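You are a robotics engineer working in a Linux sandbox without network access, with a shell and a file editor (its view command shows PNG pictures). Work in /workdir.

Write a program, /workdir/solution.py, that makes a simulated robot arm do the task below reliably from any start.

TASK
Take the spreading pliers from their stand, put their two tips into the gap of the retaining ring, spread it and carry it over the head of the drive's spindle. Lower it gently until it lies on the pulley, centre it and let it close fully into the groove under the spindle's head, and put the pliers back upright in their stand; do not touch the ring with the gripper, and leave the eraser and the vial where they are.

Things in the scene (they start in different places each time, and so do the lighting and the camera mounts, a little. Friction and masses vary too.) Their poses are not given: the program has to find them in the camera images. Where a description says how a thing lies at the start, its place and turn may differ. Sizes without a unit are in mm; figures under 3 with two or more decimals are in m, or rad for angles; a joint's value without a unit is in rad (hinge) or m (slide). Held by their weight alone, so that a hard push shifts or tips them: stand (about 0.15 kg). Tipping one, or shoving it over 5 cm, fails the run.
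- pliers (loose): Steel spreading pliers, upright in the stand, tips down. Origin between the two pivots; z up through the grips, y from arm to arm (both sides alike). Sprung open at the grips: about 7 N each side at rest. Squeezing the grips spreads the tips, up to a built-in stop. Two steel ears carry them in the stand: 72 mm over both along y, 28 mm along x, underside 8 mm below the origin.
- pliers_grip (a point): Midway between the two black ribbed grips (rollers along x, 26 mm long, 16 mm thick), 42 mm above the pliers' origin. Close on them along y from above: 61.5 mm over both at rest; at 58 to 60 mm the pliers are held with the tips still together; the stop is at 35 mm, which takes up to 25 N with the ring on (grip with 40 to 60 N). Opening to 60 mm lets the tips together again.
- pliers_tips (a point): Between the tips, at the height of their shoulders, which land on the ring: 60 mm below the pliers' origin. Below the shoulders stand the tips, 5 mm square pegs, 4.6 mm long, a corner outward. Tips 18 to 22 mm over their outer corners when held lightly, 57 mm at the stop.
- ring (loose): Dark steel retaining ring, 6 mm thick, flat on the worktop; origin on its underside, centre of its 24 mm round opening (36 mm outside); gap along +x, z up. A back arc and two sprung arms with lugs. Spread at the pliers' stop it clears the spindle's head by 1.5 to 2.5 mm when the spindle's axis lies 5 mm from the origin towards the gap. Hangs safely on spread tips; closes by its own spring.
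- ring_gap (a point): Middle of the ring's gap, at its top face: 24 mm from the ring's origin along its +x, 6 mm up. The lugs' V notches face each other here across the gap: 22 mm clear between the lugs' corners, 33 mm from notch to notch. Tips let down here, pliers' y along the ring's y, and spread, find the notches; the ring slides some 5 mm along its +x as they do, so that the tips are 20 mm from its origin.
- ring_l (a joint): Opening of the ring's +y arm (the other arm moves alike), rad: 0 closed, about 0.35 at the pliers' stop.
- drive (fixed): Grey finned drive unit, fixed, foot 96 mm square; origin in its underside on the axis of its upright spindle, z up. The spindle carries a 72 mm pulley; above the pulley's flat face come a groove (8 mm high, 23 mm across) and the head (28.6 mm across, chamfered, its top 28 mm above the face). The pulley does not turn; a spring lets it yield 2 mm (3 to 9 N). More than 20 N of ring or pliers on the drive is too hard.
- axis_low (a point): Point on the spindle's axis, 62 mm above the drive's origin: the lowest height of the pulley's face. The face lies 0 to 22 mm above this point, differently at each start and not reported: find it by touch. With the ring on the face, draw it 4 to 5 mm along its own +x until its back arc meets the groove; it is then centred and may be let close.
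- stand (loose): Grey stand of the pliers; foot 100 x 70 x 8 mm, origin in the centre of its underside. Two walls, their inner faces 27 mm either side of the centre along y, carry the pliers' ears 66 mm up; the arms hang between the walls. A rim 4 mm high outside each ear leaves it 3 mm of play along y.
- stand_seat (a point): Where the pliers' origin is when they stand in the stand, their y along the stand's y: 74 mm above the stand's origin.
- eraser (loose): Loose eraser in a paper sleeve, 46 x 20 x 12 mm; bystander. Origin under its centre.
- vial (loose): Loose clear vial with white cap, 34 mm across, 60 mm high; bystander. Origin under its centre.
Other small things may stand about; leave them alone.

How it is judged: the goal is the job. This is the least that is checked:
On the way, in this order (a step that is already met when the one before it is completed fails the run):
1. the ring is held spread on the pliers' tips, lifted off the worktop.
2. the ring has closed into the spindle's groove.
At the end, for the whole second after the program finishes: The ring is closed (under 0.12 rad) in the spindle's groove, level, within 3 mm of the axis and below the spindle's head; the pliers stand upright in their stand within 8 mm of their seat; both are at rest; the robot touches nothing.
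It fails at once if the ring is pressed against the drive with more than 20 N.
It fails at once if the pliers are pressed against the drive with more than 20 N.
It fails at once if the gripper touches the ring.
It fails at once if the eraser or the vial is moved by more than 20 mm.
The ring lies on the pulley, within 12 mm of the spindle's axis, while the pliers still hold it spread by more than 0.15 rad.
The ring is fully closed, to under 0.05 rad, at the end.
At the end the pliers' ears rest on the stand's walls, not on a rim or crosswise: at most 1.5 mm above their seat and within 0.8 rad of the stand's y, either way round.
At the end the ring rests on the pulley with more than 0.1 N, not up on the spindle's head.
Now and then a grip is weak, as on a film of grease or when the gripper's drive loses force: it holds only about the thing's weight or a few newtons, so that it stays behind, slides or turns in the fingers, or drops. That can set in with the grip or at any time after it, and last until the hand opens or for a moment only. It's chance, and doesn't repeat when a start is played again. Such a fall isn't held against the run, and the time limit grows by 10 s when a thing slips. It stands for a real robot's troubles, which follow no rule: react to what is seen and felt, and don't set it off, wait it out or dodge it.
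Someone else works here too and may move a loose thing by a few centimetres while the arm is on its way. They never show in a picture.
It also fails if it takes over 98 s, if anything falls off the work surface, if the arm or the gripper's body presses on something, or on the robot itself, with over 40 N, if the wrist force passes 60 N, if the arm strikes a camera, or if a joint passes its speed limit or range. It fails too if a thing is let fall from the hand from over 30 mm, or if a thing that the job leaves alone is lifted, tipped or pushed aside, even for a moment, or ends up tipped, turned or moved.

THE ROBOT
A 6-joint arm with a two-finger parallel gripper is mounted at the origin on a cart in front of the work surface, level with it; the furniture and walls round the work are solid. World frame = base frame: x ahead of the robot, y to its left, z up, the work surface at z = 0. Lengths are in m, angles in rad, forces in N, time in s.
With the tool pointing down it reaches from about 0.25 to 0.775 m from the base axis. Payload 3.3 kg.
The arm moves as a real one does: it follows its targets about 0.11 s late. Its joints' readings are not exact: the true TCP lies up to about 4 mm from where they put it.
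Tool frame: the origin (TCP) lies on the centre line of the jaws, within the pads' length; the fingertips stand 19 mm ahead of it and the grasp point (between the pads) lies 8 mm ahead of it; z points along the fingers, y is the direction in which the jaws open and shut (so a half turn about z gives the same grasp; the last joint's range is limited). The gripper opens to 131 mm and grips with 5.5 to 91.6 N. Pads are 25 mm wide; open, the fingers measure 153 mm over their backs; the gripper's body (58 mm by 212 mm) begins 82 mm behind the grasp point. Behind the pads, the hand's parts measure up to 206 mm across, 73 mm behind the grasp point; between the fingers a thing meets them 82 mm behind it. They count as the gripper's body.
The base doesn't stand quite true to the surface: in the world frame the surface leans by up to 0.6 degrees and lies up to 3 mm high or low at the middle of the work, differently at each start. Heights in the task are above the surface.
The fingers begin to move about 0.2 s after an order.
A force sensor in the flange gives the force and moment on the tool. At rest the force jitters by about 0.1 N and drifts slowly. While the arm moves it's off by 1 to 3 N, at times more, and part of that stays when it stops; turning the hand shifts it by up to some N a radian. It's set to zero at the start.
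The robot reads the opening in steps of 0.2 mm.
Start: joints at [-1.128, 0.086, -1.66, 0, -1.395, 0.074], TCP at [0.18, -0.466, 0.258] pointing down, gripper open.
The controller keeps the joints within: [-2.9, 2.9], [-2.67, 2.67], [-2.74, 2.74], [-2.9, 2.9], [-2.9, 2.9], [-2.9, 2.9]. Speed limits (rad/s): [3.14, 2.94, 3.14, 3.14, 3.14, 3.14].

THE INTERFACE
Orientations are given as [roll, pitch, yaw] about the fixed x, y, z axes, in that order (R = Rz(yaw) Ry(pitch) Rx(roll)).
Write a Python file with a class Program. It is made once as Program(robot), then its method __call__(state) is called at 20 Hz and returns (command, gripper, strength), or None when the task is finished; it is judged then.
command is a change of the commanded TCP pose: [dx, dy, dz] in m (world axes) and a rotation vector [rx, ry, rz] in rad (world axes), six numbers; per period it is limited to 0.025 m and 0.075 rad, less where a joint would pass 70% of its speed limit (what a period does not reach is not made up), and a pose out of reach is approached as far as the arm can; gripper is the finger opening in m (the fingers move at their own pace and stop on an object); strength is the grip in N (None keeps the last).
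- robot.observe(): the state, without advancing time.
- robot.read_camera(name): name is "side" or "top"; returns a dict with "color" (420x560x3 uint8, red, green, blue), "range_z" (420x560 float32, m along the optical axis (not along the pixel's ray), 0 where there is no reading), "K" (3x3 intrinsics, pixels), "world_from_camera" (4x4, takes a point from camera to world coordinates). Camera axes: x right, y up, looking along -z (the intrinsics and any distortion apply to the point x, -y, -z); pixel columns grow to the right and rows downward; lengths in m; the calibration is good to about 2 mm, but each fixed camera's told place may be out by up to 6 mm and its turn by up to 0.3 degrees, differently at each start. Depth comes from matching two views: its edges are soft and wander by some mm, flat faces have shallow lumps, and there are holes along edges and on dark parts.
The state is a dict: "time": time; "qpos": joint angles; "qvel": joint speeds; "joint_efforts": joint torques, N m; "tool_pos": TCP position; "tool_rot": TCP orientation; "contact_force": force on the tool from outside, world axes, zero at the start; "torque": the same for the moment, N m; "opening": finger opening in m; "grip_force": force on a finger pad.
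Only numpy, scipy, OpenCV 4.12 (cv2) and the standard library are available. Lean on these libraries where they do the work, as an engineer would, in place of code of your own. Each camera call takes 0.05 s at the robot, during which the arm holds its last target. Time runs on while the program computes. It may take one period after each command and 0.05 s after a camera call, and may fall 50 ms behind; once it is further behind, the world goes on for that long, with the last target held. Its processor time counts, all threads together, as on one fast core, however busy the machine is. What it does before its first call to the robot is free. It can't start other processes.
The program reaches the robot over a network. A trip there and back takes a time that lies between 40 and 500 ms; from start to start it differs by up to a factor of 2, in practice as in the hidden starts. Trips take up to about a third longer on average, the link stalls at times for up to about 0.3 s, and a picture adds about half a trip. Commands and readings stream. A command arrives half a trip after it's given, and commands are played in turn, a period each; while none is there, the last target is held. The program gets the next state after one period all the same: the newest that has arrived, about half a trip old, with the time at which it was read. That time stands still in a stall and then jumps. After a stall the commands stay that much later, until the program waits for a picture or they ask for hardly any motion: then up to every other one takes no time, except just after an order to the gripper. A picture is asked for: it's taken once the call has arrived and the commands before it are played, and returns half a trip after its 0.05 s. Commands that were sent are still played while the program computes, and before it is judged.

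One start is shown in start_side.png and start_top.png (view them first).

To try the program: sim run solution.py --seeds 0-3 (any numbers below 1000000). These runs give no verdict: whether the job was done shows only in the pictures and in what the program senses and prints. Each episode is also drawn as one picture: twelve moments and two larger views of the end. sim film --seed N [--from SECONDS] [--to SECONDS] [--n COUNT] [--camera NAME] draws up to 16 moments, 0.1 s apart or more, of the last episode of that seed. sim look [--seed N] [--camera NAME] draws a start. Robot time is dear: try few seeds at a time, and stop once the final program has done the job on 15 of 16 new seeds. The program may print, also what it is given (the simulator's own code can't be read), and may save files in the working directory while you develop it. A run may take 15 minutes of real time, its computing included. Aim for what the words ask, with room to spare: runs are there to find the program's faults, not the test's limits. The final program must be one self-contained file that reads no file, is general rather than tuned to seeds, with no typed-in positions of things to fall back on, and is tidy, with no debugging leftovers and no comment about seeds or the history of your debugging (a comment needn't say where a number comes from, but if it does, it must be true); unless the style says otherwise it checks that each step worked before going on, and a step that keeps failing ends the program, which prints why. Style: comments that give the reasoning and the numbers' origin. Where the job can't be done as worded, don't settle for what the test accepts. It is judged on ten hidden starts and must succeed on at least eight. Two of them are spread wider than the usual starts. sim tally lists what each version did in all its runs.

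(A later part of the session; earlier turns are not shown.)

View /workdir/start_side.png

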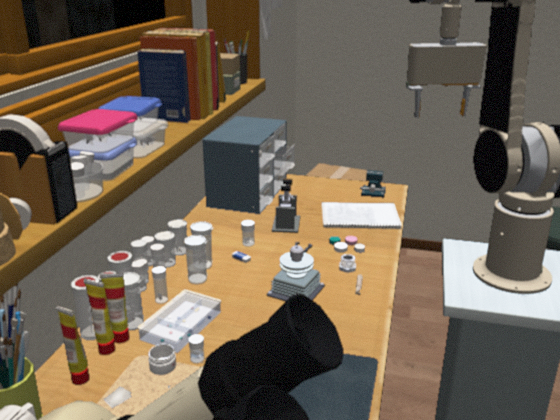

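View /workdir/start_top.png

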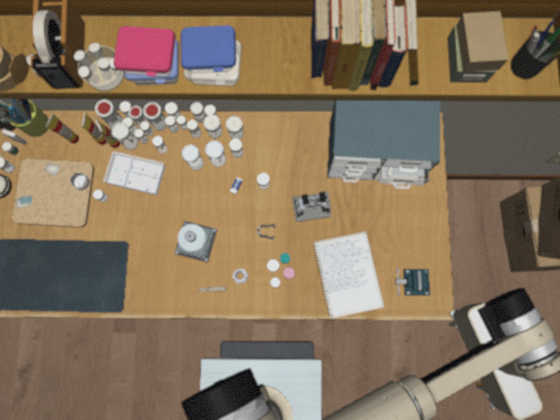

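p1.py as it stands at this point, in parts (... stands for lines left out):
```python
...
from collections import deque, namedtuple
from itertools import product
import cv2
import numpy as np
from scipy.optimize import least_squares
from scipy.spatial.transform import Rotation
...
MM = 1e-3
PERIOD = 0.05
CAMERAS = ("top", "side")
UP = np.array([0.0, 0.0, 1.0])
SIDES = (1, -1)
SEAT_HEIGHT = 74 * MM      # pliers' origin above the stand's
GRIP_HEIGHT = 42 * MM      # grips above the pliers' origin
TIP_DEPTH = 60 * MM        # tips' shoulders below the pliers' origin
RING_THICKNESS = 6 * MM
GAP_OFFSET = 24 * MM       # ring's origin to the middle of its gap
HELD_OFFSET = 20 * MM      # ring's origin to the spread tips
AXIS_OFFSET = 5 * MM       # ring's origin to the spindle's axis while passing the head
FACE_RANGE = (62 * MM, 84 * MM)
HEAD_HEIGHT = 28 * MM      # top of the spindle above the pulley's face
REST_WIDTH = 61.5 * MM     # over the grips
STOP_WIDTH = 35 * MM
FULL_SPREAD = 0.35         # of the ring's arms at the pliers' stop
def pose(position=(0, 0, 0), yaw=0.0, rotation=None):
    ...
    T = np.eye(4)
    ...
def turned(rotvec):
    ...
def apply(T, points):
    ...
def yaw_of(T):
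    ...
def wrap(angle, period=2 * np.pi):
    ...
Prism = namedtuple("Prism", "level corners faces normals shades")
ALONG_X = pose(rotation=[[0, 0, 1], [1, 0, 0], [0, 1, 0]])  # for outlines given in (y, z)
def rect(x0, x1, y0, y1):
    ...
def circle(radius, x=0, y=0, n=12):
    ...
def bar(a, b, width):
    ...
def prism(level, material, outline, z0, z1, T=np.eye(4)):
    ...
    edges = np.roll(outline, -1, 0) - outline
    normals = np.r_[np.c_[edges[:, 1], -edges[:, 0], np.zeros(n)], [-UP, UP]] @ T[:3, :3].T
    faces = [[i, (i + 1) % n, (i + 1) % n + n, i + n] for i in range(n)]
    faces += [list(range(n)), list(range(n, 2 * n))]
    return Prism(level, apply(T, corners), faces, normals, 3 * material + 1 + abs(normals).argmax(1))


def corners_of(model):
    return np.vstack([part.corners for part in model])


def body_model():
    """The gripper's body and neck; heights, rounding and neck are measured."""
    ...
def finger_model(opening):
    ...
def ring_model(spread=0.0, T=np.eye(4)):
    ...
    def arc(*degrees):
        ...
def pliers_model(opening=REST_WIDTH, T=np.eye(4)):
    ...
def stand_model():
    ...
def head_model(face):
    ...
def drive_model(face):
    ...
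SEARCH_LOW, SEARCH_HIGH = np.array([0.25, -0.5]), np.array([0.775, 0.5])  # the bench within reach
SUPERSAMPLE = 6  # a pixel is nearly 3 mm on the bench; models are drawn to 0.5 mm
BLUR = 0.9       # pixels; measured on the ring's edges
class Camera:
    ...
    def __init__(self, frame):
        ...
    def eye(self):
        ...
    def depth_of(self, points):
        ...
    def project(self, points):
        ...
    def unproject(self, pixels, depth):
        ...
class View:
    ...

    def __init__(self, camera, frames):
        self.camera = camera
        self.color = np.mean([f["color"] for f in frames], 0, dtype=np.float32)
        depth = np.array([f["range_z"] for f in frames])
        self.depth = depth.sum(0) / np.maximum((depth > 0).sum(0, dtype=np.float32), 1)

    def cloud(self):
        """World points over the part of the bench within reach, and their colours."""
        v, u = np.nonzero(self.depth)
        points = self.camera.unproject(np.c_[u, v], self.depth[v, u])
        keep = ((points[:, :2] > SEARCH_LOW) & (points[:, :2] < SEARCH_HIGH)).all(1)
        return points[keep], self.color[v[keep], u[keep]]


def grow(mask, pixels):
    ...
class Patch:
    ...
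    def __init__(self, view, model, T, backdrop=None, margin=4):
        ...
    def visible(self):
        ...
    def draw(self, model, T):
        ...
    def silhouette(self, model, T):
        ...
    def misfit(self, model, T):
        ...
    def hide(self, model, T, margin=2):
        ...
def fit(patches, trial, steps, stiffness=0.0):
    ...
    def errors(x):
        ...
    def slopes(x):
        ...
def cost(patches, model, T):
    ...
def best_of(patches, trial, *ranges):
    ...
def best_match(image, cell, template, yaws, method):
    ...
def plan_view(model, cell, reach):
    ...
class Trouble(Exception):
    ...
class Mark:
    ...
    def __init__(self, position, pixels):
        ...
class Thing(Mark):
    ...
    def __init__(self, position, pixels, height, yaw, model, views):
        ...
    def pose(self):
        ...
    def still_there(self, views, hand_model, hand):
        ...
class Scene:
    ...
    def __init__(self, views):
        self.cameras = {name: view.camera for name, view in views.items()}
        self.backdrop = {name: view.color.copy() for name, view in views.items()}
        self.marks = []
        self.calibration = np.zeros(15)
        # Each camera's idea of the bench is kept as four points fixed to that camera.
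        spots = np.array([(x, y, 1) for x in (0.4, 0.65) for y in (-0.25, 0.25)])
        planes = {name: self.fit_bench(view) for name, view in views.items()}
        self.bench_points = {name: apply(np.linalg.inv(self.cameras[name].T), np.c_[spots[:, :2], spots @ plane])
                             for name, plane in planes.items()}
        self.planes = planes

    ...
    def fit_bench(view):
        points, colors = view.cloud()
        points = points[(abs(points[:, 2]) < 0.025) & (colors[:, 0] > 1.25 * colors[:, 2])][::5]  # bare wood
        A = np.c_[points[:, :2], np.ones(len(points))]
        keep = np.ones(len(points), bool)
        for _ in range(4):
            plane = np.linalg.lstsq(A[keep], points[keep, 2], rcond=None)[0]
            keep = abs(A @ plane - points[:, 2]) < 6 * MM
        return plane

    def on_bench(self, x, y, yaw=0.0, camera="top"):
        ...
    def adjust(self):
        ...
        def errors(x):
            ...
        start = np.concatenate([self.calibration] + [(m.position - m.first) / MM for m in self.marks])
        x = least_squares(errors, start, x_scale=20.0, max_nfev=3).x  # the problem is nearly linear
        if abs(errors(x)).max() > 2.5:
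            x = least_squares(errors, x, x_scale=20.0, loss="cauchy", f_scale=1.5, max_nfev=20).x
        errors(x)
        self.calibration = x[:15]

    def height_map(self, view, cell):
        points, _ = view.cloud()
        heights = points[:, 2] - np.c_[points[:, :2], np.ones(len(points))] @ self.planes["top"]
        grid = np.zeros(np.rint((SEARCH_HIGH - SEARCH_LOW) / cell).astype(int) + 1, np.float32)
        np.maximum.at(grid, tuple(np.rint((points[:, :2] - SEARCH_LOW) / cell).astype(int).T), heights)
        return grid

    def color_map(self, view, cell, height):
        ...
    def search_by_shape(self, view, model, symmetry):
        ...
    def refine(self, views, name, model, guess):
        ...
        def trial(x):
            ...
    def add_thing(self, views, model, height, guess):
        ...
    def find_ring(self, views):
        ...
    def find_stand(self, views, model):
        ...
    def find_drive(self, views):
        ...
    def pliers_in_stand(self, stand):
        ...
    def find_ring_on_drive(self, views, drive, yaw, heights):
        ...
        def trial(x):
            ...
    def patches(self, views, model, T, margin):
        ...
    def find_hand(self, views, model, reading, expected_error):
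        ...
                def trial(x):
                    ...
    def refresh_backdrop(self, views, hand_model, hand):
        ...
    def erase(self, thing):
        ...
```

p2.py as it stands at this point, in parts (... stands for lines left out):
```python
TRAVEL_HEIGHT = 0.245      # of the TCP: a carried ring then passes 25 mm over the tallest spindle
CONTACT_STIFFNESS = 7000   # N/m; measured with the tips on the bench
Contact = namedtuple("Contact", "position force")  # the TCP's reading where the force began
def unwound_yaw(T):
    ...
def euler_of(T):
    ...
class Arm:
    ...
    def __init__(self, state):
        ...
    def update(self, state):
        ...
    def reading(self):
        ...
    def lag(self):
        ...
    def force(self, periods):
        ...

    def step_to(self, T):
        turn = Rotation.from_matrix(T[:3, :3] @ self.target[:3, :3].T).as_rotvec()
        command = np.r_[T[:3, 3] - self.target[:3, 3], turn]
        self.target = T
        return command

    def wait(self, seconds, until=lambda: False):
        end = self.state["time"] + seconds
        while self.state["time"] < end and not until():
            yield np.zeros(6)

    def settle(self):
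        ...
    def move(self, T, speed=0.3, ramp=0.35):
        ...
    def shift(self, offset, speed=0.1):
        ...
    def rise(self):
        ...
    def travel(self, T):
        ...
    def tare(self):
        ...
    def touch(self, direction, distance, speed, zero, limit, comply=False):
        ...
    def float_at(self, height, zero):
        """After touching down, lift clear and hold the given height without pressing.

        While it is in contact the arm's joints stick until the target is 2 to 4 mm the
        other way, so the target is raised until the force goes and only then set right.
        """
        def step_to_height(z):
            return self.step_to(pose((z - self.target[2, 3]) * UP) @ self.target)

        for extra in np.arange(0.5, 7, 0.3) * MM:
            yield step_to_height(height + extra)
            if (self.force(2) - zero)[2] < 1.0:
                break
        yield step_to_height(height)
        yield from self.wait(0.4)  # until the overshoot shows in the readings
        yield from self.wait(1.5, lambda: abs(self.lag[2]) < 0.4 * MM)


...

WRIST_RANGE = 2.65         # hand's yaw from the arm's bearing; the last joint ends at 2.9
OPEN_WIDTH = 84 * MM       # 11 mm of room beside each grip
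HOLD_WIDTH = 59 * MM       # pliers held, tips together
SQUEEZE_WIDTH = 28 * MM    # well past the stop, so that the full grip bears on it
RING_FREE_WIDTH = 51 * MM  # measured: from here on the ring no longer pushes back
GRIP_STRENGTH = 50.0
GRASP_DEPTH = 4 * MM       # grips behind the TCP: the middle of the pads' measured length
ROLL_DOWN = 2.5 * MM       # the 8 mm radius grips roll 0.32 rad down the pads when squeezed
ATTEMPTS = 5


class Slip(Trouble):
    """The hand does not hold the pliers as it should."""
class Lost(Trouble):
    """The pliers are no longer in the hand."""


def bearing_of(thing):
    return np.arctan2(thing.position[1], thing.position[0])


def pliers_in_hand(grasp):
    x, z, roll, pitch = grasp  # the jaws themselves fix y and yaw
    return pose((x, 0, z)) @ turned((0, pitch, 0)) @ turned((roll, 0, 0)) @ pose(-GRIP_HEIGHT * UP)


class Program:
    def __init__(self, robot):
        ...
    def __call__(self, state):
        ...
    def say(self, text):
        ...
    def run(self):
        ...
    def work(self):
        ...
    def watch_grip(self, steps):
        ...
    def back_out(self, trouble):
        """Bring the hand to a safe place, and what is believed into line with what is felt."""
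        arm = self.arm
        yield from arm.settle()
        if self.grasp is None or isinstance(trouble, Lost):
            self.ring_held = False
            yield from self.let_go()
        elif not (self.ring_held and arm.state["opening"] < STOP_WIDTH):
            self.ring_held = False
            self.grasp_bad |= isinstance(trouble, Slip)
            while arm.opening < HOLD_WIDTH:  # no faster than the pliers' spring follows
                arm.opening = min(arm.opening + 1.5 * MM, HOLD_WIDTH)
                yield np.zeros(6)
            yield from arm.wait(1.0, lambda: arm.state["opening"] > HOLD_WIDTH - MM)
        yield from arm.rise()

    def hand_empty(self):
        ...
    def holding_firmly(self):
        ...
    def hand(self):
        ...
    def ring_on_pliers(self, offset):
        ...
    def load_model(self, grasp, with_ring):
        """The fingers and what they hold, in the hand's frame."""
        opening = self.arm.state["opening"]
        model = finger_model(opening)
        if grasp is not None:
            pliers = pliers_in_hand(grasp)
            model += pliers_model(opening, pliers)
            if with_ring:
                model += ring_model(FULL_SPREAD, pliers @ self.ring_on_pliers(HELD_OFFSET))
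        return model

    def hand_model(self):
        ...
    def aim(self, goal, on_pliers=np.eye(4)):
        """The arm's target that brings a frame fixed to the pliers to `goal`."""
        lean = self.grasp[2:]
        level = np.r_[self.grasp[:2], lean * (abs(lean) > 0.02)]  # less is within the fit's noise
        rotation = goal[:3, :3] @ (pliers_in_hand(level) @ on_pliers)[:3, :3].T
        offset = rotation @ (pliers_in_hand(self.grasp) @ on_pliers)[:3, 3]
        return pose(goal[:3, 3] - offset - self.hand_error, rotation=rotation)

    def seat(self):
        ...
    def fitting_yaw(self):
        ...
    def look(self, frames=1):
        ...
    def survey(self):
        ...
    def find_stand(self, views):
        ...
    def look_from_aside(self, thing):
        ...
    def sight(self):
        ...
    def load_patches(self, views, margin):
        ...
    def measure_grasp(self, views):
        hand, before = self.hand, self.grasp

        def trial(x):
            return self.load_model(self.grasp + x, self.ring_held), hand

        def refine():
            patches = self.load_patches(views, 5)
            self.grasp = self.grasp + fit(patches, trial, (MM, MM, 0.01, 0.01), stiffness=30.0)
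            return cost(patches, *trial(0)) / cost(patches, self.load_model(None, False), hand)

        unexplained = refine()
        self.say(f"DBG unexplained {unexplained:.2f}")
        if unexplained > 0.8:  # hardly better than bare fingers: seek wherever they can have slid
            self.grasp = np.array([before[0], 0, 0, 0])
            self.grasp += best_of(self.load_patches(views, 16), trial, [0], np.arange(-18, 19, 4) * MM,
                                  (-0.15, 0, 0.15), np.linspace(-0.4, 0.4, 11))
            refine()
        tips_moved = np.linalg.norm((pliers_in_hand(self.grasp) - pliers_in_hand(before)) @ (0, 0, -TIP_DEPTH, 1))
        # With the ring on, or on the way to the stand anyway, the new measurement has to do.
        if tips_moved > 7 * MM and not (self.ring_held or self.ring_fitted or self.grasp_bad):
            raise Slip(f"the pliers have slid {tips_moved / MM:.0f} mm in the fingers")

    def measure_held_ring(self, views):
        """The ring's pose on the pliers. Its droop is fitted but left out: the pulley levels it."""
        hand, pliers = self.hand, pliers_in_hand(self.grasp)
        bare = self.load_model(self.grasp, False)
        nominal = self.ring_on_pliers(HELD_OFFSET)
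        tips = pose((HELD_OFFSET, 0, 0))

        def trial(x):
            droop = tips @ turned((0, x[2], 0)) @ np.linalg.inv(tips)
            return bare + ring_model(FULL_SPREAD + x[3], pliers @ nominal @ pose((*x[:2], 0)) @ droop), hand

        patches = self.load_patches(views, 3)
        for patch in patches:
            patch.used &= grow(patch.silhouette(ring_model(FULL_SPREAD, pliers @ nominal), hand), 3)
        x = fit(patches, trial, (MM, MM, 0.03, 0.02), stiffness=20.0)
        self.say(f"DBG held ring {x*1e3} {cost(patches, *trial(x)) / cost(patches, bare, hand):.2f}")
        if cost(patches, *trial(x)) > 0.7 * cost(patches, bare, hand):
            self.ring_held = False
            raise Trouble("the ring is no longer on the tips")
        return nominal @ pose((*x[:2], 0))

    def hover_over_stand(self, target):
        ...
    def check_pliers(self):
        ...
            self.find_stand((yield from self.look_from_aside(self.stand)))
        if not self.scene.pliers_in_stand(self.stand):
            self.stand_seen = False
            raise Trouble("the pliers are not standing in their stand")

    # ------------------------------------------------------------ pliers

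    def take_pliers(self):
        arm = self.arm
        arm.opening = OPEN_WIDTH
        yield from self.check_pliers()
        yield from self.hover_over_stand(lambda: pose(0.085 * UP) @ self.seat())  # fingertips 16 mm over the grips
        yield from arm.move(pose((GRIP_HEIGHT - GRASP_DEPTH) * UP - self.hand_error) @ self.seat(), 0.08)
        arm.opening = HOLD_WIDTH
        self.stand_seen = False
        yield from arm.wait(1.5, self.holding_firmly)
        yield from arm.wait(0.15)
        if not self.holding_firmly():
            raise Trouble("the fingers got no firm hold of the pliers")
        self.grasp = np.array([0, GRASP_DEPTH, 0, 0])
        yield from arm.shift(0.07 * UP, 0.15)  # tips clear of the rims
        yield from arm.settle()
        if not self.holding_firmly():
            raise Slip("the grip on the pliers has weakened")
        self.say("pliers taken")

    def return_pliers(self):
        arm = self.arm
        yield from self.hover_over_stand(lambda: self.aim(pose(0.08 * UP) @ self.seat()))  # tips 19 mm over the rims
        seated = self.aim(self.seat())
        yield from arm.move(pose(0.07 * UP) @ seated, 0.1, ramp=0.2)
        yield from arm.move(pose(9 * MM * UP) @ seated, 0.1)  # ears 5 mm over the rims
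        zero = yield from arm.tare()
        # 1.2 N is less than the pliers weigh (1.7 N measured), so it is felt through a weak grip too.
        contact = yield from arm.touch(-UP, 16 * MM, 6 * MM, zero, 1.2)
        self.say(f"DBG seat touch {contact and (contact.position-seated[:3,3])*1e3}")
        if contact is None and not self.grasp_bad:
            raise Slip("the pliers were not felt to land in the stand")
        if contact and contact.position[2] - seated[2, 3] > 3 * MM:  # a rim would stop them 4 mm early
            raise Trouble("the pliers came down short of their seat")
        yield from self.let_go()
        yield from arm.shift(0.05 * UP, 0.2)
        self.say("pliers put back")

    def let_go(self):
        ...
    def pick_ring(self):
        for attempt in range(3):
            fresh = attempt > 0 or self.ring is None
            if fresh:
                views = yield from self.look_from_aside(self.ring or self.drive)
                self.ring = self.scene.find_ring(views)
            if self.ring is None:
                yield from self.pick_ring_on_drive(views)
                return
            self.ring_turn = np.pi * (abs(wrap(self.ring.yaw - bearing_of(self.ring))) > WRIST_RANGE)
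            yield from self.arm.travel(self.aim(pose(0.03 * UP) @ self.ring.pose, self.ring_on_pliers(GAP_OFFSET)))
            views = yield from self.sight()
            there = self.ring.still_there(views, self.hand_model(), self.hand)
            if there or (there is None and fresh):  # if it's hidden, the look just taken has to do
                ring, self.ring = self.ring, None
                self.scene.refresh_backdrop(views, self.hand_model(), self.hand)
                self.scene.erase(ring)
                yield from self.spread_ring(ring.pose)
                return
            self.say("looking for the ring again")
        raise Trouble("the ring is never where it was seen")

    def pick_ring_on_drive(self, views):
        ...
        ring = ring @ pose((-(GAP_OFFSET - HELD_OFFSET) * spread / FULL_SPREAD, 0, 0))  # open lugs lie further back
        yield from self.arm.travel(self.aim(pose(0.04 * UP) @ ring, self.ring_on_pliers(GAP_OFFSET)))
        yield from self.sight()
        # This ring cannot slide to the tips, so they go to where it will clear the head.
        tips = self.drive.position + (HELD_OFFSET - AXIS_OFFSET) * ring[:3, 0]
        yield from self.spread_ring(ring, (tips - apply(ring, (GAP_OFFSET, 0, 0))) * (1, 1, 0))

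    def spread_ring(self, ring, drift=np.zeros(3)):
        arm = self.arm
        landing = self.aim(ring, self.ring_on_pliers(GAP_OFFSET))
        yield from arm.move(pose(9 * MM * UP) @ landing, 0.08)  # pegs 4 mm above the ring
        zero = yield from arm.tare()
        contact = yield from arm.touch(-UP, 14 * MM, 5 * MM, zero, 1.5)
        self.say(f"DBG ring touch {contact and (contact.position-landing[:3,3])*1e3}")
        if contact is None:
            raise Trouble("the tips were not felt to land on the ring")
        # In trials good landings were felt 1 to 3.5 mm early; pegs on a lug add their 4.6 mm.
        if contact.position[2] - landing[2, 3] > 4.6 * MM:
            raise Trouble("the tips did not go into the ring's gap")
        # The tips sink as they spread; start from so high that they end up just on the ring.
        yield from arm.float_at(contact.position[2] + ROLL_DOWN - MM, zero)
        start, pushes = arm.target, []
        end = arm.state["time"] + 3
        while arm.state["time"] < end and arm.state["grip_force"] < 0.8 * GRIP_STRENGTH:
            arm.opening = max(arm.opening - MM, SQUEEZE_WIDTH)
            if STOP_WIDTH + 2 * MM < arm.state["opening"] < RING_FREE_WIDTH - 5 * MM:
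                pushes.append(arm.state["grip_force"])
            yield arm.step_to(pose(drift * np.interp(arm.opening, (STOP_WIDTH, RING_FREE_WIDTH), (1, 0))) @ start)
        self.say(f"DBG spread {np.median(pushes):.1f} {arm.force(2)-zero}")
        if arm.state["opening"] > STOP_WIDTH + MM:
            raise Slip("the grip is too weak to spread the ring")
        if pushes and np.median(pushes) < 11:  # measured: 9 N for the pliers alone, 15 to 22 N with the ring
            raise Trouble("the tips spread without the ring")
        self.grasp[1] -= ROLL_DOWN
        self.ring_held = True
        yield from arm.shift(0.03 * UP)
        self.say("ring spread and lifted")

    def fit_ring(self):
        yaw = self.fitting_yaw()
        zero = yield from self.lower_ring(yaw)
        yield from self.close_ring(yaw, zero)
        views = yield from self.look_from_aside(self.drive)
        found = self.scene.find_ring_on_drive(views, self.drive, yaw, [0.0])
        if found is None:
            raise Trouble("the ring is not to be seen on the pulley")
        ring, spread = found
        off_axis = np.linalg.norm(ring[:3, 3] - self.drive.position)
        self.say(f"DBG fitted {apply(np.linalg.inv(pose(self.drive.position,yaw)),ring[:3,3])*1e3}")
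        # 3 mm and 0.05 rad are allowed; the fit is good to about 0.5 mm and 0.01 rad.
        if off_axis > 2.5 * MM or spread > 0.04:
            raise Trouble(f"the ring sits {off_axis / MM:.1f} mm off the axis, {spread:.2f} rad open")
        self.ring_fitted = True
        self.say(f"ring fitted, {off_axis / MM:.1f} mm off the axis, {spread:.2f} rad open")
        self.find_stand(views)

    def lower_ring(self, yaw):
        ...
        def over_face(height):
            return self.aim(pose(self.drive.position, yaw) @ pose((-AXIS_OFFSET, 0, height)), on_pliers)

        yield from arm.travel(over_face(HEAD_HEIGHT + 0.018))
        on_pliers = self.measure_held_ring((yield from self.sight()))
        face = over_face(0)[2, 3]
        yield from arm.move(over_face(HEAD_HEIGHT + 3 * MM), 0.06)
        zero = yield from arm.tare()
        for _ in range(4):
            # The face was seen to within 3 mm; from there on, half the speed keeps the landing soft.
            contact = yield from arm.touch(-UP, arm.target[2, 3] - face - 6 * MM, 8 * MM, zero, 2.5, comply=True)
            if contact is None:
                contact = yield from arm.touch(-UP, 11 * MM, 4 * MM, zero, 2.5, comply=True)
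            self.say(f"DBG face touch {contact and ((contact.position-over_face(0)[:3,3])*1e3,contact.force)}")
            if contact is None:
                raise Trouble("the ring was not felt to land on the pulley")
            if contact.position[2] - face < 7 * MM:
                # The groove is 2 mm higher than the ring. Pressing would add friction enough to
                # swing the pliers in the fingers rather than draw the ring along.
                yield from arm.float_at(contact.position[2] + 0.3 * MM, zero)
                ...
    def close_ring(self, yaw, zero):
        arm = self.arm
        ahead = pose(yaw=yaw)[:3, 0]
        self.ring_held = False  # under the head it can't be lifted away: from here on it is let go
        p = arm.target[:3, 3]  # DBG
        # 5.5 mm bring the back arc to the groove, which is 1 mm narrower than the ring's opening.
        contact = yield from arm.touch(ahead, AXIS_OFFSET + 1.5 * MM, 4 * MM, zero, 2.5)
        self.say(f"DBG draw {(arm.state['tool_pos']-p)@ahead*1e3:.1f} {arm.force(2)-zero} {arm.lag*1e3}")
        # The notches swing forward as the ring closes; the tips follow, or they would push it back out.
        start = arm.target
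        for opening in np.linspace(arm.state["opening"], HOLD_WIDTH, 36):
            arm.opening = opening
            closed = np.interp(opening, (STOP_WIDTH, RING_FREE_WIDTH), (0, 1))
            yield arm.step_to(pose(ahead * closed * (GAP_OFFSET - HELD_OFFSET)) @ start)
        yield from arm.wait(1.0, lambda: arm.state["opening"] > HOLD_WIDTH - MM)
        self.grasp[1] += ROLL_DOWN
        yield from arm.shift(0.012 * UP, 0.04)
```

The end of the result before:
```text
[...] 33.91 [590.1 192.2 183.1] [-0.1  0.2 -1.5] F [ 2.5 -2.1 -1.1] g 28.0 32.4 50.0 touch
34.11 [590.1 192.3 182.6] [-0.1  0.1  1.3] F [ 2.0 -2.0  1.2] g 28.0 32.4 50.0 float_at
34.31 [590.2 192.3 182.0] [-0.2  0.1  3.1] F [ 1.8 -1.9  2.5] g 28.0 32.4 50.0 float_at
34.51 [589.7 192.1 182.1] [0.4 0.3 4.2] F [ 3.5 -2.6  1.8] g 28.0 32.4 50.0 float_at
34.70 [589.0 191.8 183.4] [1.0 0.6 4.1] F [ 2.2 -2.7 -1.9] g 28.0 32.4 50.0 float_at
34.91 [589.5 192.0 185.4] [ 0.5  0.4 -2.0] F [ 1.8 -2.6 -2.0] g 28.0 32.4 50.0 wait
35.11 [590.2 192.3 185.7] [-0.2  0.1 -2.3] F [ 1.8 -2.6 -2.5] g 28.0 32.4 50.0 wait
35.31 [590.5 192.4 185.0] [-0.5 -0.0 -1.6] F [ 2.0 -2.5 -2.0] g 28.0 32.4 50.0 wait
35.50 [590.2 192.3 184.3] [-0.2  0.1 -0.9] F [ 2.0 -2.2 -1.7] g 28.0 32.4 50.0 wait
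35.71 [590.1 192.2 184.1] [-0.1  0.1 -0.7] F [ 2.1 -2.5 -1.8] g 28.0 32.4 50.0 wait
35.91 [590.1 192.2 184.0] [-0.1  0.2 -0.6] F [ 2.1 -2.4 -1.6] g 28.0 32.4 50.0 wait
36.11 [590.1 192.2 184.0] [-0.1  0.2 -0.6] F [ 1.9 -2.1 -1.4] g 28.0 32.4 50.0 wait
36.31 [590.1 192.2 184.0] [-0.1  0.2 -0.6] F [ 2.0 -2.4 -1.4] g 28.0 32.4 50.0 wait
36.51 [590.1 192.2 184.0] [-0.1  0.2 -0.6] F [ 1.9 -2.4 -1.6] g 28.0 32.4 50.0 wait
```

```bash
cd /workdir; cat > ed.py <<'E'
class Ed:
    def __init__(s,f):s.f=f;s.s=open(f).read()
    def sub(s,a,b,new):
        i=s.s.index(a);j=s.s.index(b,i) if b else len(s.s);s.s=s.s[:i]+new+s.s[j:]
    def rep(s,a,b):
        assert a in s.s,a
        s.s=s.s.replace(a,b)
    def save(s):open(s.f,'w').write(s.s)
E
python3 - <<'E'
from ed import Ed
e=Ed('p1.py')
e.rep('''        self.marks = []
''','''        self.overview = views["top"]  # taken with the arm still out of the way
        self.marks = []
''')
e.rep('''    def cloud(self):
        """World points over the part of the bench within reach, and their colours."""''','''    def cloud(self, beyond=0.0):
        """World points over the bench within reach, or so far beyond, and their colours."""''')
e.rep("(points[:, :2] < SEARCH_HIGH)","(points[:, :2] < SEARCH_HIGH + beyond)")
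e.rep('''    def height_map(''','''    def obstacles_near(self, thing):
        """Points on what stands round a thing, high enough to be in the hand's or pliers' way."""
        points, _ = self.overview.cloud(beyond=0.1)
        return points[(points[:, 2] > 0.04) & (np.hypot(*(points - thing.position)[:, :2].T) < 0.22)]

    def height_map(''')
e.rep('''def corners_of(model):''','''def clearance(points, T, columns):
    """Distance from obstacle points to columns (half x, half y, underside) that rise in frame T."""
    if len(points) < 3:
        return np.inf
    local = apply(np.linalg.inv(T), points)
    distances = []
    for half_x, half_y, underside in np.array(columns) * MM:
        outside = np.c_[abs(local[:, :2]) - (half_x, half_y), underside - local[:, 2]]
        distances.append(np.linalg.norm(np.maximum(outside, 0), axis=1) + np.minimum(outside.max(1), 0))
    return np.partition(np.min(distances, 0), 2)[2]  # the nearest two points may be noise


def corners_of(model):''')
e.save()
e=Ed('p2.py')
e.sub("GRASP_DEPTH =","ATTEMPTS",'''DEEP_GRASP = 4 * MM        # grips behind the TCP: the middle of the pads' measured length
SHALLOW_GRASP = -8 * MM    # grips at the grasp point, which keeps the gripper's body higher
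GRIP_RADIUS = 8 * MM
BODY_COLUMNS = [(29, 106, 74), (22, 84, 65)]  # body; finger carriages at OPEN_WIDTH, measured
PLIERS_COLUMNS = [(14, 40, -8)]               # ears and fingers, in the pliers' frame
MARGIN = 5 * MM            # kept from obstacles, as edges in the depth wander by some mm
''')
e.sub("def pliers_in_hand","class Program",'''def pliers_in_hand(grasp, opening=HOLD_WIDTH):
    """Pose of the pliers in the hand, given how the grips sit at HOLD_WIDTH.

    The jaws themselves fix y and yaw. Squeezing turns the round grips, which therefore
    roll down the pads, and makes the same difference in their heights a steeper roll.
    """
    x, z, roll, pitch = grasp
    opening = np.clip(opening, STOP_WIDTH - 2.6 * MM, HOLD_WIDTH)  # the stop was measured to give so much
    z -= GRIP_RADIUS * (HOLD_WIDTH - opening) / 2 / GRIP_HEIGHT
    roll *= HOLD_WIDTH / opening
    return pose((x, 0, z)) @ turned((0, pitch, 0)) @ turned((roll, 0, 0)) @ pose(-GRIP_HEIGHT * UP)


def first_clear(options, room, what):
    """The first option that leaves MARGIN of room; failing that, the one that leaves most."""
    rooms = []
    for option in options:
        rooms.append(room(option))
        if rooms[-1] > MARGIN:
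            break
    if max(rooms, default=-1) < 0:
        raise Trouble(f"there is no room for the hand at the {what}")
    return options[np.argmax(rooms)]


''')
e.rep("pliers = pliers_in_hand(grasp)\n","pliers = pliers_in_hand(grasp, opening)\n")
e.sub("        lean = self.grasp[2:]","        return pose(goal",'''        opening, lean = self.arm.state["opening"], self.grasp[2:]
        level = np.r_[self.grasp[:2], lean * (abs(lean) > (0.01, 0.02))]  # less is within the fit's noise
        rotation = goal[:3, :3] @ (pliers_in_hand(level, opening) @ on_pliers)[:3, :3].T
        offset = rotation @ (pliers_in_hand(self.grasp, opening) @ on_pliers)[:3, 3]
''')
e.rep("hand, pliers = self.hand, pliers_in_hand(self.grasp)",'hand, pliers = self.hand, pliers_in_hand(self.grasp, self.arm.state["opening"])')
e.rep("np.array([before[0], 0, 0, 0])","before * (1, 0, 1, 0)")
e.rep('''        yield from self.wait(1.5, lambda: abs(self.lag[2]) < 0.4 * MM)''','''        yield from self.wait(1.5, lambda: abs(self.lag[2]) < 0.7 * MM)''')
e.rep('''goes and only then set right.
''','''goes and only then set right.
        Coming back down, the arm was measured to stop about 0.5 mm high.
''')
e.sub("    def take_pliers","        arm.opening = HOLD_WIDTH",'''    def choose_grasp(self):
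        """Deep and square if there is room; else shallower, and rolled away from what is in the way."""
        def room(grasp, pliers, obstacles):
            return clearance(obstacles, pliers @ np.linalg.inv(pliers_in_hand(grasp)), BODY_COLUMNS)

        options = [(0, DEEP_GRASP, 0, 0)]
        options += [(0, SHALLOW_GRASP, s * roll, 0) for roll in np.arange(0, 0.19, 0.03) for s in SIDES]
        if self.ring is not None:
            at_ring = self.ring.pose @ np.linalg.inv(self.ring_on_pliers(GAP_OFFSET))
            if room(options[0], at_ring, self.scene.obstacles_near(self.ring)) < 4 * MARGIN:
                del options[0]
        obstacles = self.scene.obstacles_near(self.stand)
        return np.array(first_clear(options, lambda grasp: room(grasp, self.seat(), obstacles), "stand"))

    def lean_clear(self, pliers, pivot, obstacles, columns, most, what):
        """The pliers' pose, tilted about `pivot` as little as clears the obstacles; and the tilt."""
        def tilted(rotvec):
            return pliers @ pose(pivot) @ turned(rotvec) @ pose(-pivot)

        options = [np.zeros(3)] + [np.r_[axis, 0] for tilt in np.arange(0.03, most, 0.03) for axis in circle(tilt)]
        tilt = first_clear(options, lambda rotvec: self.room(tilted(rotvec), obstacles, columns), what)
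        return tilted(tilt), np.linalg.norm(tilt)

    def room(self, pliers, obstacles, columns):
        """Clearance of the gripper's body, and of `columns` on the pliers, with the pliers so posed."""
        body = clearance(obstacles, pliers @ np.linalg.inv(pliers_in_hand(self.grasp)), BODY_COLUMNS)
        return min(body, clearance(obstacles, pliers, columns)) if columns else body

    def work_grips(self, width, rate, drift=np.zeros(3)):
        """Squeeze or release the pliers, which stay upright, drifting as the ring's arms swing."""
        arm = self.arm
        first = arm.state["opening"]
        pliers = arm.target @ pliers_in_hand(self.grasp, first)
        height = arm.target[2, 3]
        for opening in np.linspace(first, width, int(abs(width - first) / rate / PERIOD) + 2)[1:]:
            arm.opening = opening
            swung = np.ptp(np.interp((first, opening), (STOP_WIDTH, RING_FREE_WIDTH), (0, 1)))
            target = pose(drift * swung) @ pliers @ np.linalg.inv(pliers_in_hand(self.grasp, opening))
            target[2, 3] = height  # the tips' height hardly changes while they bear on the ring
            yield arm.step_to(target)

    def take_pliers(self):
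        arm = self.arm
        arm.opening = OPEN_WIDTH
        yield from self.check_pliers()
        yield from self.hover_over_stand(lambda: pose(0.085 * UP) @ self.seat())  # fingertips 16 mm over the grips
        grasp = self.choose_grasp()
        self.say(f"DBG grasp {grasp*1e3}")
        target = pose(-self.hand_error) @ self.seat() @ np.linalg.inv(pliers_in_hand(grasp))
        yield from arm.move(pose(0.035 * UP) @ target, 0.08, ramp=0.2)
        yield from arm.move(target, 0.08)
''')
e.rep("self.grasp = np.array([0, GRASP_DEPTH, 0, 0])","self.grasp = grasp")
e.sub("        seated = self.aim(self.seat())","        yield from self.let_go()",'''        # The grasp was chosen to fit here; only if the stand has been moved since is a tilt needed.
        seat, tilt, obstacles = self.seat(), 0.0, self.scene.obstacles_near(self.stand)
        if self.room(seat, obstacles, []) < MM:
            seat, tilt = self.lean_clear(seat, -8 * MM * UP, obstacles, [], 0.2, "stand")
        seated = self.aim(pose(36 * MM * tilt * UP) @ seat)  # an ear's end then lands first
        yield from arm.move(pose(0.07 * UP) @ seated, 0.1, ramp=0.2)
        yield from arm.move(pose(7 * MM * UP) @ seated, 0.1)  # ears 3 mm over the rims
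        zero = yield from arm.tare()
        # 1.2 N is less than the pliers weigh (1.7 N measured), so it is felt through a weak grip too.
        contact = yield from arm.touch(-UP, (13 + 36 * tilt) * MM, 5 * MM, zero, 1.2)
        self.say(f"DBG seat touch {contact and (contact.position-seated[:3,3])*1e3} {tilt}")
        if contact is None and not self.grasp_bad:
            raise Slip("the pliers were not felt to land in the stand")
        if contact:
            if contact.position[2] - seated[2, 3] > 3 * MM:  # a rim would stop them 4 mm early
                raise Trouble("the pliers came down short of their seat")
            yield arm.step_to_height(contact.position[2])
''')
e.rep('''        def step_to_height(z):
            return self.step_to(pose((z - self.target[2, 3]) * UP) @ self.target)

''','')
e.rep("yield step_to_height","yield self.step_to_height")
e.rep('''    def wait(self''','''    def step_to_height(self, z):
        return self.step_to(pose((z - self.target[2, 3]) * UP) @ self.target)

    def wait(self''')
e.rep("self.aim(pose(0.03 * UP) @ self.ring.pose","self.aim(pose(0.04 * UP) @ self.ring.pose")
e.rep('''                yield from self.spread_ring(ring.pose)
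''','''                place = yield from self.draw_ring_clear(ring)
                yield from self.spread_ring(place)
''')
e.sub("    def spread_ring","    def fit_ring",'''    def draw_ring_clear(self, ring):
        """If the hand can't stand upright over the ring, lean in and slide the ring out. Returns its pose."""
        on_pliers = self.ring_on_pliers(GAP_OFFSET)
        upright = ring.pose @ np.linalg.inv(on_pliers)
        obstacles = self.scene.obstacles_near(ring)
        leaning, tilt = self.lean_clear(upright, -TIP_DEPTH * UP, obstacles, PLIERS_COLUMNS, 0.28, "ring")
        if tilt == 0:
            return ring.pose
        # The shortest way, over bare wood, to a place with room. The ring fits in a 30 mm radius.
        middle = apply(ring.pose, (7 * MM, 0, 0))
        points, colors = ring.views["top"].cloud()
        others = points[~is_wood(colors) & (points[:, 2] < 0.07)] - middle
        others = others[np.hypot(*others[:, :2].T) > 36 * MM, :2]
        options = [pose((*way, 0)) for length in np.arange(0.01, 0.085, 0.01) for way in circle(length, n=16)
                   if (np.hypot(*(others - way).T) < 33 * MM).sum() < 3]
        slide = first_clear(options, lambda T: self.room(T @ upright, obstacles, PLIERS_COLUMNS), "ring")
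        self.say(f"leaning {tilt:.2f} rad to draw the ring {np.linalg.norm(slide[:3, 3]) / MM:.0f} mm into the open")
        landing = self.aim(leaning @ on_pliers, on_pliers)
        contact, zero = yield from self.land_tips(landing, tilt)
        # 2 mm up the shoulders pass clear of the ring, and over half of the pegs still lead it.
        yield from self.arm.float_at(contact.position[2] + MM, zero)
        yield from self.work_grips(RING_FREE_WIDTH + MM, 0.02)
        raised = pose((self.arm.target[2, 3] - landing[2, 3] - 6 * MM * tilt) * UP)
        yield from self.arm.move(raised @ self.aim(slide @ ring.pose, on_pliers), 0.04)
        return slide @ ring.pose

    def land_tips(self, landing, tilt=0.0):
        """Let the tips down into the gap until they land. Returns the Contact and the sensor's zero."""
        arm = self.arm
        if arm.target[2, 3] > landing[2, 3] + 0.03:  # else they are in the gap already
            yield from arm.move(pose(0.03 * UP) @ landing, 0.08, ramp=0.2)
            yield from arm.move(pose((9 + 12 * tilt) * MM * UP) @ landing, 0.08)  # pegs 4 mm above the ring
        zero = yield from arm.tare()
        contact = yield from arm.touch(-UP, arm.target[2, 3] - landing[2, 3] + 5 * MM, 5 * MM, zero, 1.5)
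        self.say(f"DBG ring touch {contact and (contact.position-landing[:3,3])*1e3}")
        if contact is None:
            raise Slip("the tips were not felt to land on the ring")
        # In trials good landings were felt 1 to 4 mm early; pegs on a lug add their 4.6 mm.
        # Tilted, a shoulder's outer edge (12 mm out, measured) lands earlier still.
        if contact.position[2] - landing[2, 3] > (5 + 12 * tilt) * MM:
            raise Trouble("the tips did not go into the ring's gap")
        return contact, zero

    def spread_ring(self, ring, drift=np.zeros(3)):
        arm = self.arm
        contact, zero = yield from self.land_tips(self.aim(ring, self.ring_on_pliers(GAP_OFFSET)))
        # The tips sink 2 mm as they spread. Starting 1 mm up, they press the ring to their
        # shoulders with some 10 N; a ring not pressed there hangs askew.
        yield from arm.float_at(contact.position[2] + 0.4 * MM, zero)
        pushes = []
        for command in self.work_grips(SQUEEZE_WIDTH, 0.02, drift):
            yield command
            if STOP_WIDTH + 2 * MM < arm.state["opening"] < RING_FREE_WIDTH - 4 * MM:
                pushes.append(arm.state["grip_force"])
        yield from arm.wait(1.2, lambda: arm.state["grip_force"] > 0.8 * GRIP_STRENGTH)
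        self.say(f"DBG spread {np.median(pushes):.1f} {arm.force(2)-zero}")
        if arm.state["opening"] > STOP_WIDTH + MM:
            raise Slip("the grip is too weak to spread the ring")
        if pushes and np.median(pushes) < 11:  # measured: 9 N for the pliers alone, 15 to 22 N with the ring
            raise Trouble("the tips spread without the ring")
        self.ring_held = True
        yield from arm.shift(0.03 * UP)
        self.say("ring spread and lifted")

''')
e.rep("contact.position[2] + 0.3 * MM","contact.position[2] - 0.2 * MM")
e.sub('''        start = arm.target
        for opening in np.linspace(arm.state''','''        yield from arm.wait(1.0, lambda''','''        yield from self.work_grips(HOLD_WIDTH, 0.015, ahead * (GAP_OFFSET - HELD_OFFSET))
''')
e.rep("        self.grasp[1] += ROLL_DOWN\n","")
e.save()
e=Ed('p1.py')
e.rep("(colors[:, 0] > 1.25 * colors[:, 2])][::5]  # bare wood","is_wood(colors)][::5]")
e.rep('''def grow(''','''def is_wood(colors):
    return colors[..., 0] > 1.25 * colors[..., 2]  # the bench is far redder than it is blue


def grow(''')
e.save()
E
rm -r data/run*; cat p1.py p2.py dev.py > try.py; sim run try.py --seeds 11-14
```

```text
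seed 11: stopped at 98.01 s: out of time (98.01 s, 11.13 s of it while the program computed)
  peaks (forces smoothed over 0.04 s; joint_speed as a share of its limit): {'wrist_N': 12.88, 'joint_speed': 0.39}
  printed:
    /workdir/data/run24383
       match 0.92 [ 0.59 -0.1   0.  ];   match 0.78 [ 0.55 -0.2   0.2 ];   match 0.95 [0.45 0.13 1.18];  5.4 s:   sight e=[-0.05  2.57  4.89] ['top', 'side'] grasp=None
      5.4 s: DBG grasp [ 0. -8.  0.  0.]
      8.7 s: pliers taken
     11.2 s: DBG unexplained 0.27
     11.2 s:   sight e=[0.22 1.44 1.76] ['top', 'side'] grasp=[ 0.33 -7.16 -1.   15.49]
     11.2 s: leaning 0.03 rad to draw the ring 10 mm into the open
     14.7 s: DBG ring touch [0.2  0.21 6.9 ]
     14.7 s: the tips did not go into the ring's gap
       match 0.93 [ 0.6 -0.1  0. ]; 21.7 s: DBG unexplained 0.27
     21.7 s:   sight e=[0.24 1.53 1.67] ['top', 'side'] grasp=[ 0.5  -6.89 -4.01 19.95]
     24.7 s: DBG ring touch [ 0.11 -0.29  7.46]
     24.7 s: the tips did not go into the ring's gap
       match 0.93 [ 0.6 -0.1  0. ]; 31.4 s: DBG unexplained 0.25
     31.4 s:   sight e=[0.28 1.42 1.39] ['top', 'side'] grasp=[ 0.65 -6.71 -4.49 24.02]
     31.4 s: leaning 0.03 rad to draw the ring 10 mm into the open
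     35.0 s: DBG ring touch [ 0.09 -0.3   4.43]
     39.0 s: DBG ring touch [0.53 0.37 4.93]
     42.2 s: DBG spread 8.8 [0.26 0.16 0.9 ]
     42.2 s: the tips spread without the ring
       match 0.91 [ 0.6  -0.09  0.17]; 50.1 s: DBG unexplained 0.24
     50.1 s:   sight e=[0.36 1.45 1.13] ['top', 'side'] grasp=[-0.15 -6.67 -3.75 25.23]
     50.1 s: leaning 0.09 rad to draw the ring 20 mm into the open
     54.5 s: DBG ring touch [ 0.13 -0.22  2.05]
     59.0 s: DBG ring touch [ 0.8  -0.34  1.25]
     62.8 s: DBG spread 9.6 [ 0.2  -0.69  0.59]
     62.8 s: the tips spread without the ring
       match 0.92 [ 0.61 -0.08  0.52]; 71.0 s: DBG unexplained 0.31
     71.0 s:   sight e=[0.11 1.31 1.89] ['top', 'side'] grasp=[-1.46 -6.14 -8.5  43.2 ]
     75.3 s: DBG ring touch [ 0.16 -0.33  0.93]
     79.1 s: DBG spread 22.0 [ 1.94 -4.08  7.82]
     79.6 s: ring spread and lifted
     82.6 s: DBG unexplained 0.30
     82.6 s:   sight e=[-0.68  0.09  2.13] ['top', 'side'] grasp=[ -1.48  -5.89 -42.84  57.44]
     82.6 s: DBG held ring [  1.54   0.   -18.65  58.87] 0.40
     91.5 s: DBG face touch (array([ 0.25, -0.14, -0.39]), array([0.09, 0.17, 2.73]))
     95.1 s: DBG draw 4.8 [-2.12 -1.65  0.69] [ 0.52  0.67 -0.16]
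seed 12: ran (59.31 s, 9.42 s of it while the program computed)
  peaks (forces smoothed over 0.04 s; joint_speed as a share of its limit): {'wrist_N': 16.4, 'joint_speed': 0.4}
  printed:
    /workdir/data/run24401
       match 0.93 [ 0.55 -0.07  3.84];   match 0.78 [ 0.64 -0.07  0.39];   match 0.95 [0.5  0.22 1.18];  7.0 s:   sight e=[-0.78  1.81  1.78] ['top', 'side'] grasp=None
      7.0 s: DBG grasp [ 0. -8. 60.  0.]
     10.1 s: pliers taken
     14.5 s: DBG unexplained 0.17
     14.5 s:   sight e=[-0.03  0.84  1.46] ['top', 'side'] grasp=[-0.25 -8.18 65.45  4.33]
     18.4 s: DBG ring touch [ 0.16 -0.22  4.1 ]
     21.9 s: DBG spread 21.7 [-4.12  5.04 12.43]
     22.4 s: ring spread and lifted
     26.9 s: DBG unexplained 0.18
     26.9 s:   sight e=[-1.15 -0.33  1.01] ['top', 'side'] grasp=[ -0.89  -8.44  63.24 -10.32]
     26.9 s: DBG held ring [ -0.99  -0.19 -34.17 -30.14] 0.17
     35.4 s: DBG face touch (array([ 0.18, -0.07,  0.52]), array([-0.27,  0.17,  2.58]))
     40.0 s: DBG draw 6.5 [-1.29 -2.4  -0.51] [ 0.7   1.13 -0.27]
     45.1 s: DBG fitted [0.11 0.08 0.  ]
     45.1 s: ring fitted, 0.1 mm off the axis, 0.01 rad open
       match 0.72 [ 0.64 -0.08  0.39]; 49.0 s: DBG unexplained 0.26
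     49.0 s:   sight e=[-0.63  1.55  1.14] ['top', 'side'] grasp=[-1.31 -8.03 54.94 -8.14]
     53.5 s: DBG seat touch [ 0.02 -0.38  1.3 ] 0.0
     54.5 s: pliers put back
       match 0.75 [ 0.64 -0.08  0.39]; 57.2 s: done
    peak Fz {'spread_ring': 16.9, 'lower_ring': 4.7, 'close_ring': 4.2, 'return_pliers': 8.4}
seed 13: ran (72.69 s, 12.95 s of it while the program computed)
  peaks (forces smoothed over 0.04 s; joint_speed as a share of its limit): {'wrist_N': 12.17, 'joint_speed': 0.46}; upsets: ['ring was moved 32 mm at 4.3 s']
  printed:
    /workdir/data/run28159
       match 0.92 [ 0.6  -0.08  4.36];   match 0.82 [ 0.57 -0.23  2.95];   match 0.94 [0.45 0.27 1.37];  5.6 s:   sight e=[0.27 2.06 2.03] ['top', 'side'] grasp=None
      5.6 s: DBG grasp [ 0. -8.  0.  0.]
      9.1 s: pliers taken
     13.0 s: DBG unexplained 0.49
     13.0 s:   sight e=[-0.24  1.06  1.67] ['top', 'side'] grasp=[ 0.09 -7.85  6.27  7.29]
     13.0 s: looking for the ring again
       match 0.93 [ 0.57 -0.11  4.36]; 19.7 s: DBG unexplained 0.29
     19.7 s:   sight e=[0.01 0.94 1.68] ['top', 'side'] grasp=[-0.21 -7.87  3.71 12.14]
     19.7 s: leaning 0.06 rad to draw the ring 20 mm into the open
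     24.3 s: DBG ring touch [ 0.15 -0.25  4.56]
     28.8 s: DBG ring touch [ 0.03 -0.12  4.17]
     32.3 s: DBG spread 18.2 [1.16 0.05 0.39]
     32.8 s: ring spread and lifted
     37.3 s: DBG unexplained 0.23
     37.3 s:   sight e=[-0.72 -0.82  1.33] ['top', 'side'] grasp=[   0.29   -8.28   21.29 -124.25]
     37.3 s: DBG held ring [  0.85   0.12 -98.59 -17.69] 0.28
     48.6 s: DBG face touch (array([ 0.19, -0.15,  3.15]), array([0.2 , 0.22, 2.53]))
     53.0 s: DBG draw 5.4 [ 0.03 -3.12 -0.43] [ 0.35  1.36 -0.34]
     58.1 s: DBG fitted [-0.01  0.12  0.  ]
     58.1 s: ring fitted, 0.1 mm off the axis, 0.01 rad open
       match 0.78 [ 0.57 -0.24  2.95]; 62.2 s: DBG unexplained 0.25
     62.2 s:   sight e=[0.83 1.45 1.13] ['top', 'side'] grasp=[   0.26   -7.58    8.78 -107.87]
     66.8 s: DBG seat touch [ 0.03 -0.08  1.08] 0.0
     67.8 s: pliers put back
       match 0.82 [ 0.57 -0.24  2.95]; 70.5 s: done
    peak Fz {'spread_ring': 7.2, 'lower_ring': 3.9, 'close_ring': 2.7, 'return_pliers': 7.9}
seed 14: ran (59.58 s, 9.59 s of it while the program computed)
  peaks (forces smoothed over 0.04 s; joint_speed as a share of its limit): {'wrist_N': 12.24, 'joint_speed': 0.53}
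  printed:
    /workdir/data/run24162
       match 0.95 [0.64 0.1  2.79];   match 0.78 [ 0.67 -0.07  2.95];   match 0.92 [0.53 0.23 0.39];  6.7 s:   sight e=[0.72 2.36 1.43] ['top', 'side'] grasp=None
      6.7 s: DBG grasp [ 0. -8. 90.  0.]
      9.9 s: pliers taken
     14.4 s: DBG unexplained 0.33
     14.4 s:   sight e=[-0.03  1.15  0.98] ['top', 'side'] grasp=[  0.55  -8.51  86.79 -10.85]
     18.9 s: DBG ring touch [ 0.2  -0.16  2.22]
     22.4 s: DBG spread 19.5 [1.31 2.28 7.25]
     22.8 s: ring spread and lifted
     26.5 s: DBG unexplained 0.24
     26.5 s:   sight e=[-1.22  0.89  0.54] ['top', 'side'] grasp=[ 0.44 -8.68 85.83  6.91]
     26.5 s: DBG held ring [ -0.67  -0.14 -11.82 -20.19] 0.17
     35.4 s: DBG face touch (array([ 0.22, -0.11,  0.38]), array([-0.34,  0.45,  2.87]))
     39.8 s: DBG draw 6.5 [-0.4  -1.47 -0.24] [ 0.75  1.04 -0.29]
     45.0 s: DBG fitted [ 0.14 -0.36  0.  ]
     45.0 s: ring fitted, 0.4 mm off the axis, 0.01 rad open
       match 0.76 [ 0.67 -0.08  2.95]; 48.9 s: DBG unexplained 0.18
     48.9 s:   sight e=[1.08 1.55 1.07] ['top', 'side'] grasp=[ 0.77 -8.78 83.31 14.86]
     53.5 s: DBG seat touch [ 0.04 -0.28  0.4 ] 0.0
     54.5 s: pliers put back
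       match 0.75 [ 0.67 -0.08  0.  ]; 57.5 s: done
    peak Fz {'spread_ring': 13.9, 'lower_ring': 5.0, 'close_ring': 4.0, 'return_pliers': 5.2}
seed 11 drawn, picture: /workdir/pics/film_29_11.png
seed 12 drawn, picture: /workdir/pics/film_29_12.png
seed 13 drawn, picture: /workdir/pics/film_29_13.png
seed 14 drawn, picture: /workdir/pics/film_29_14.png
4 run
```

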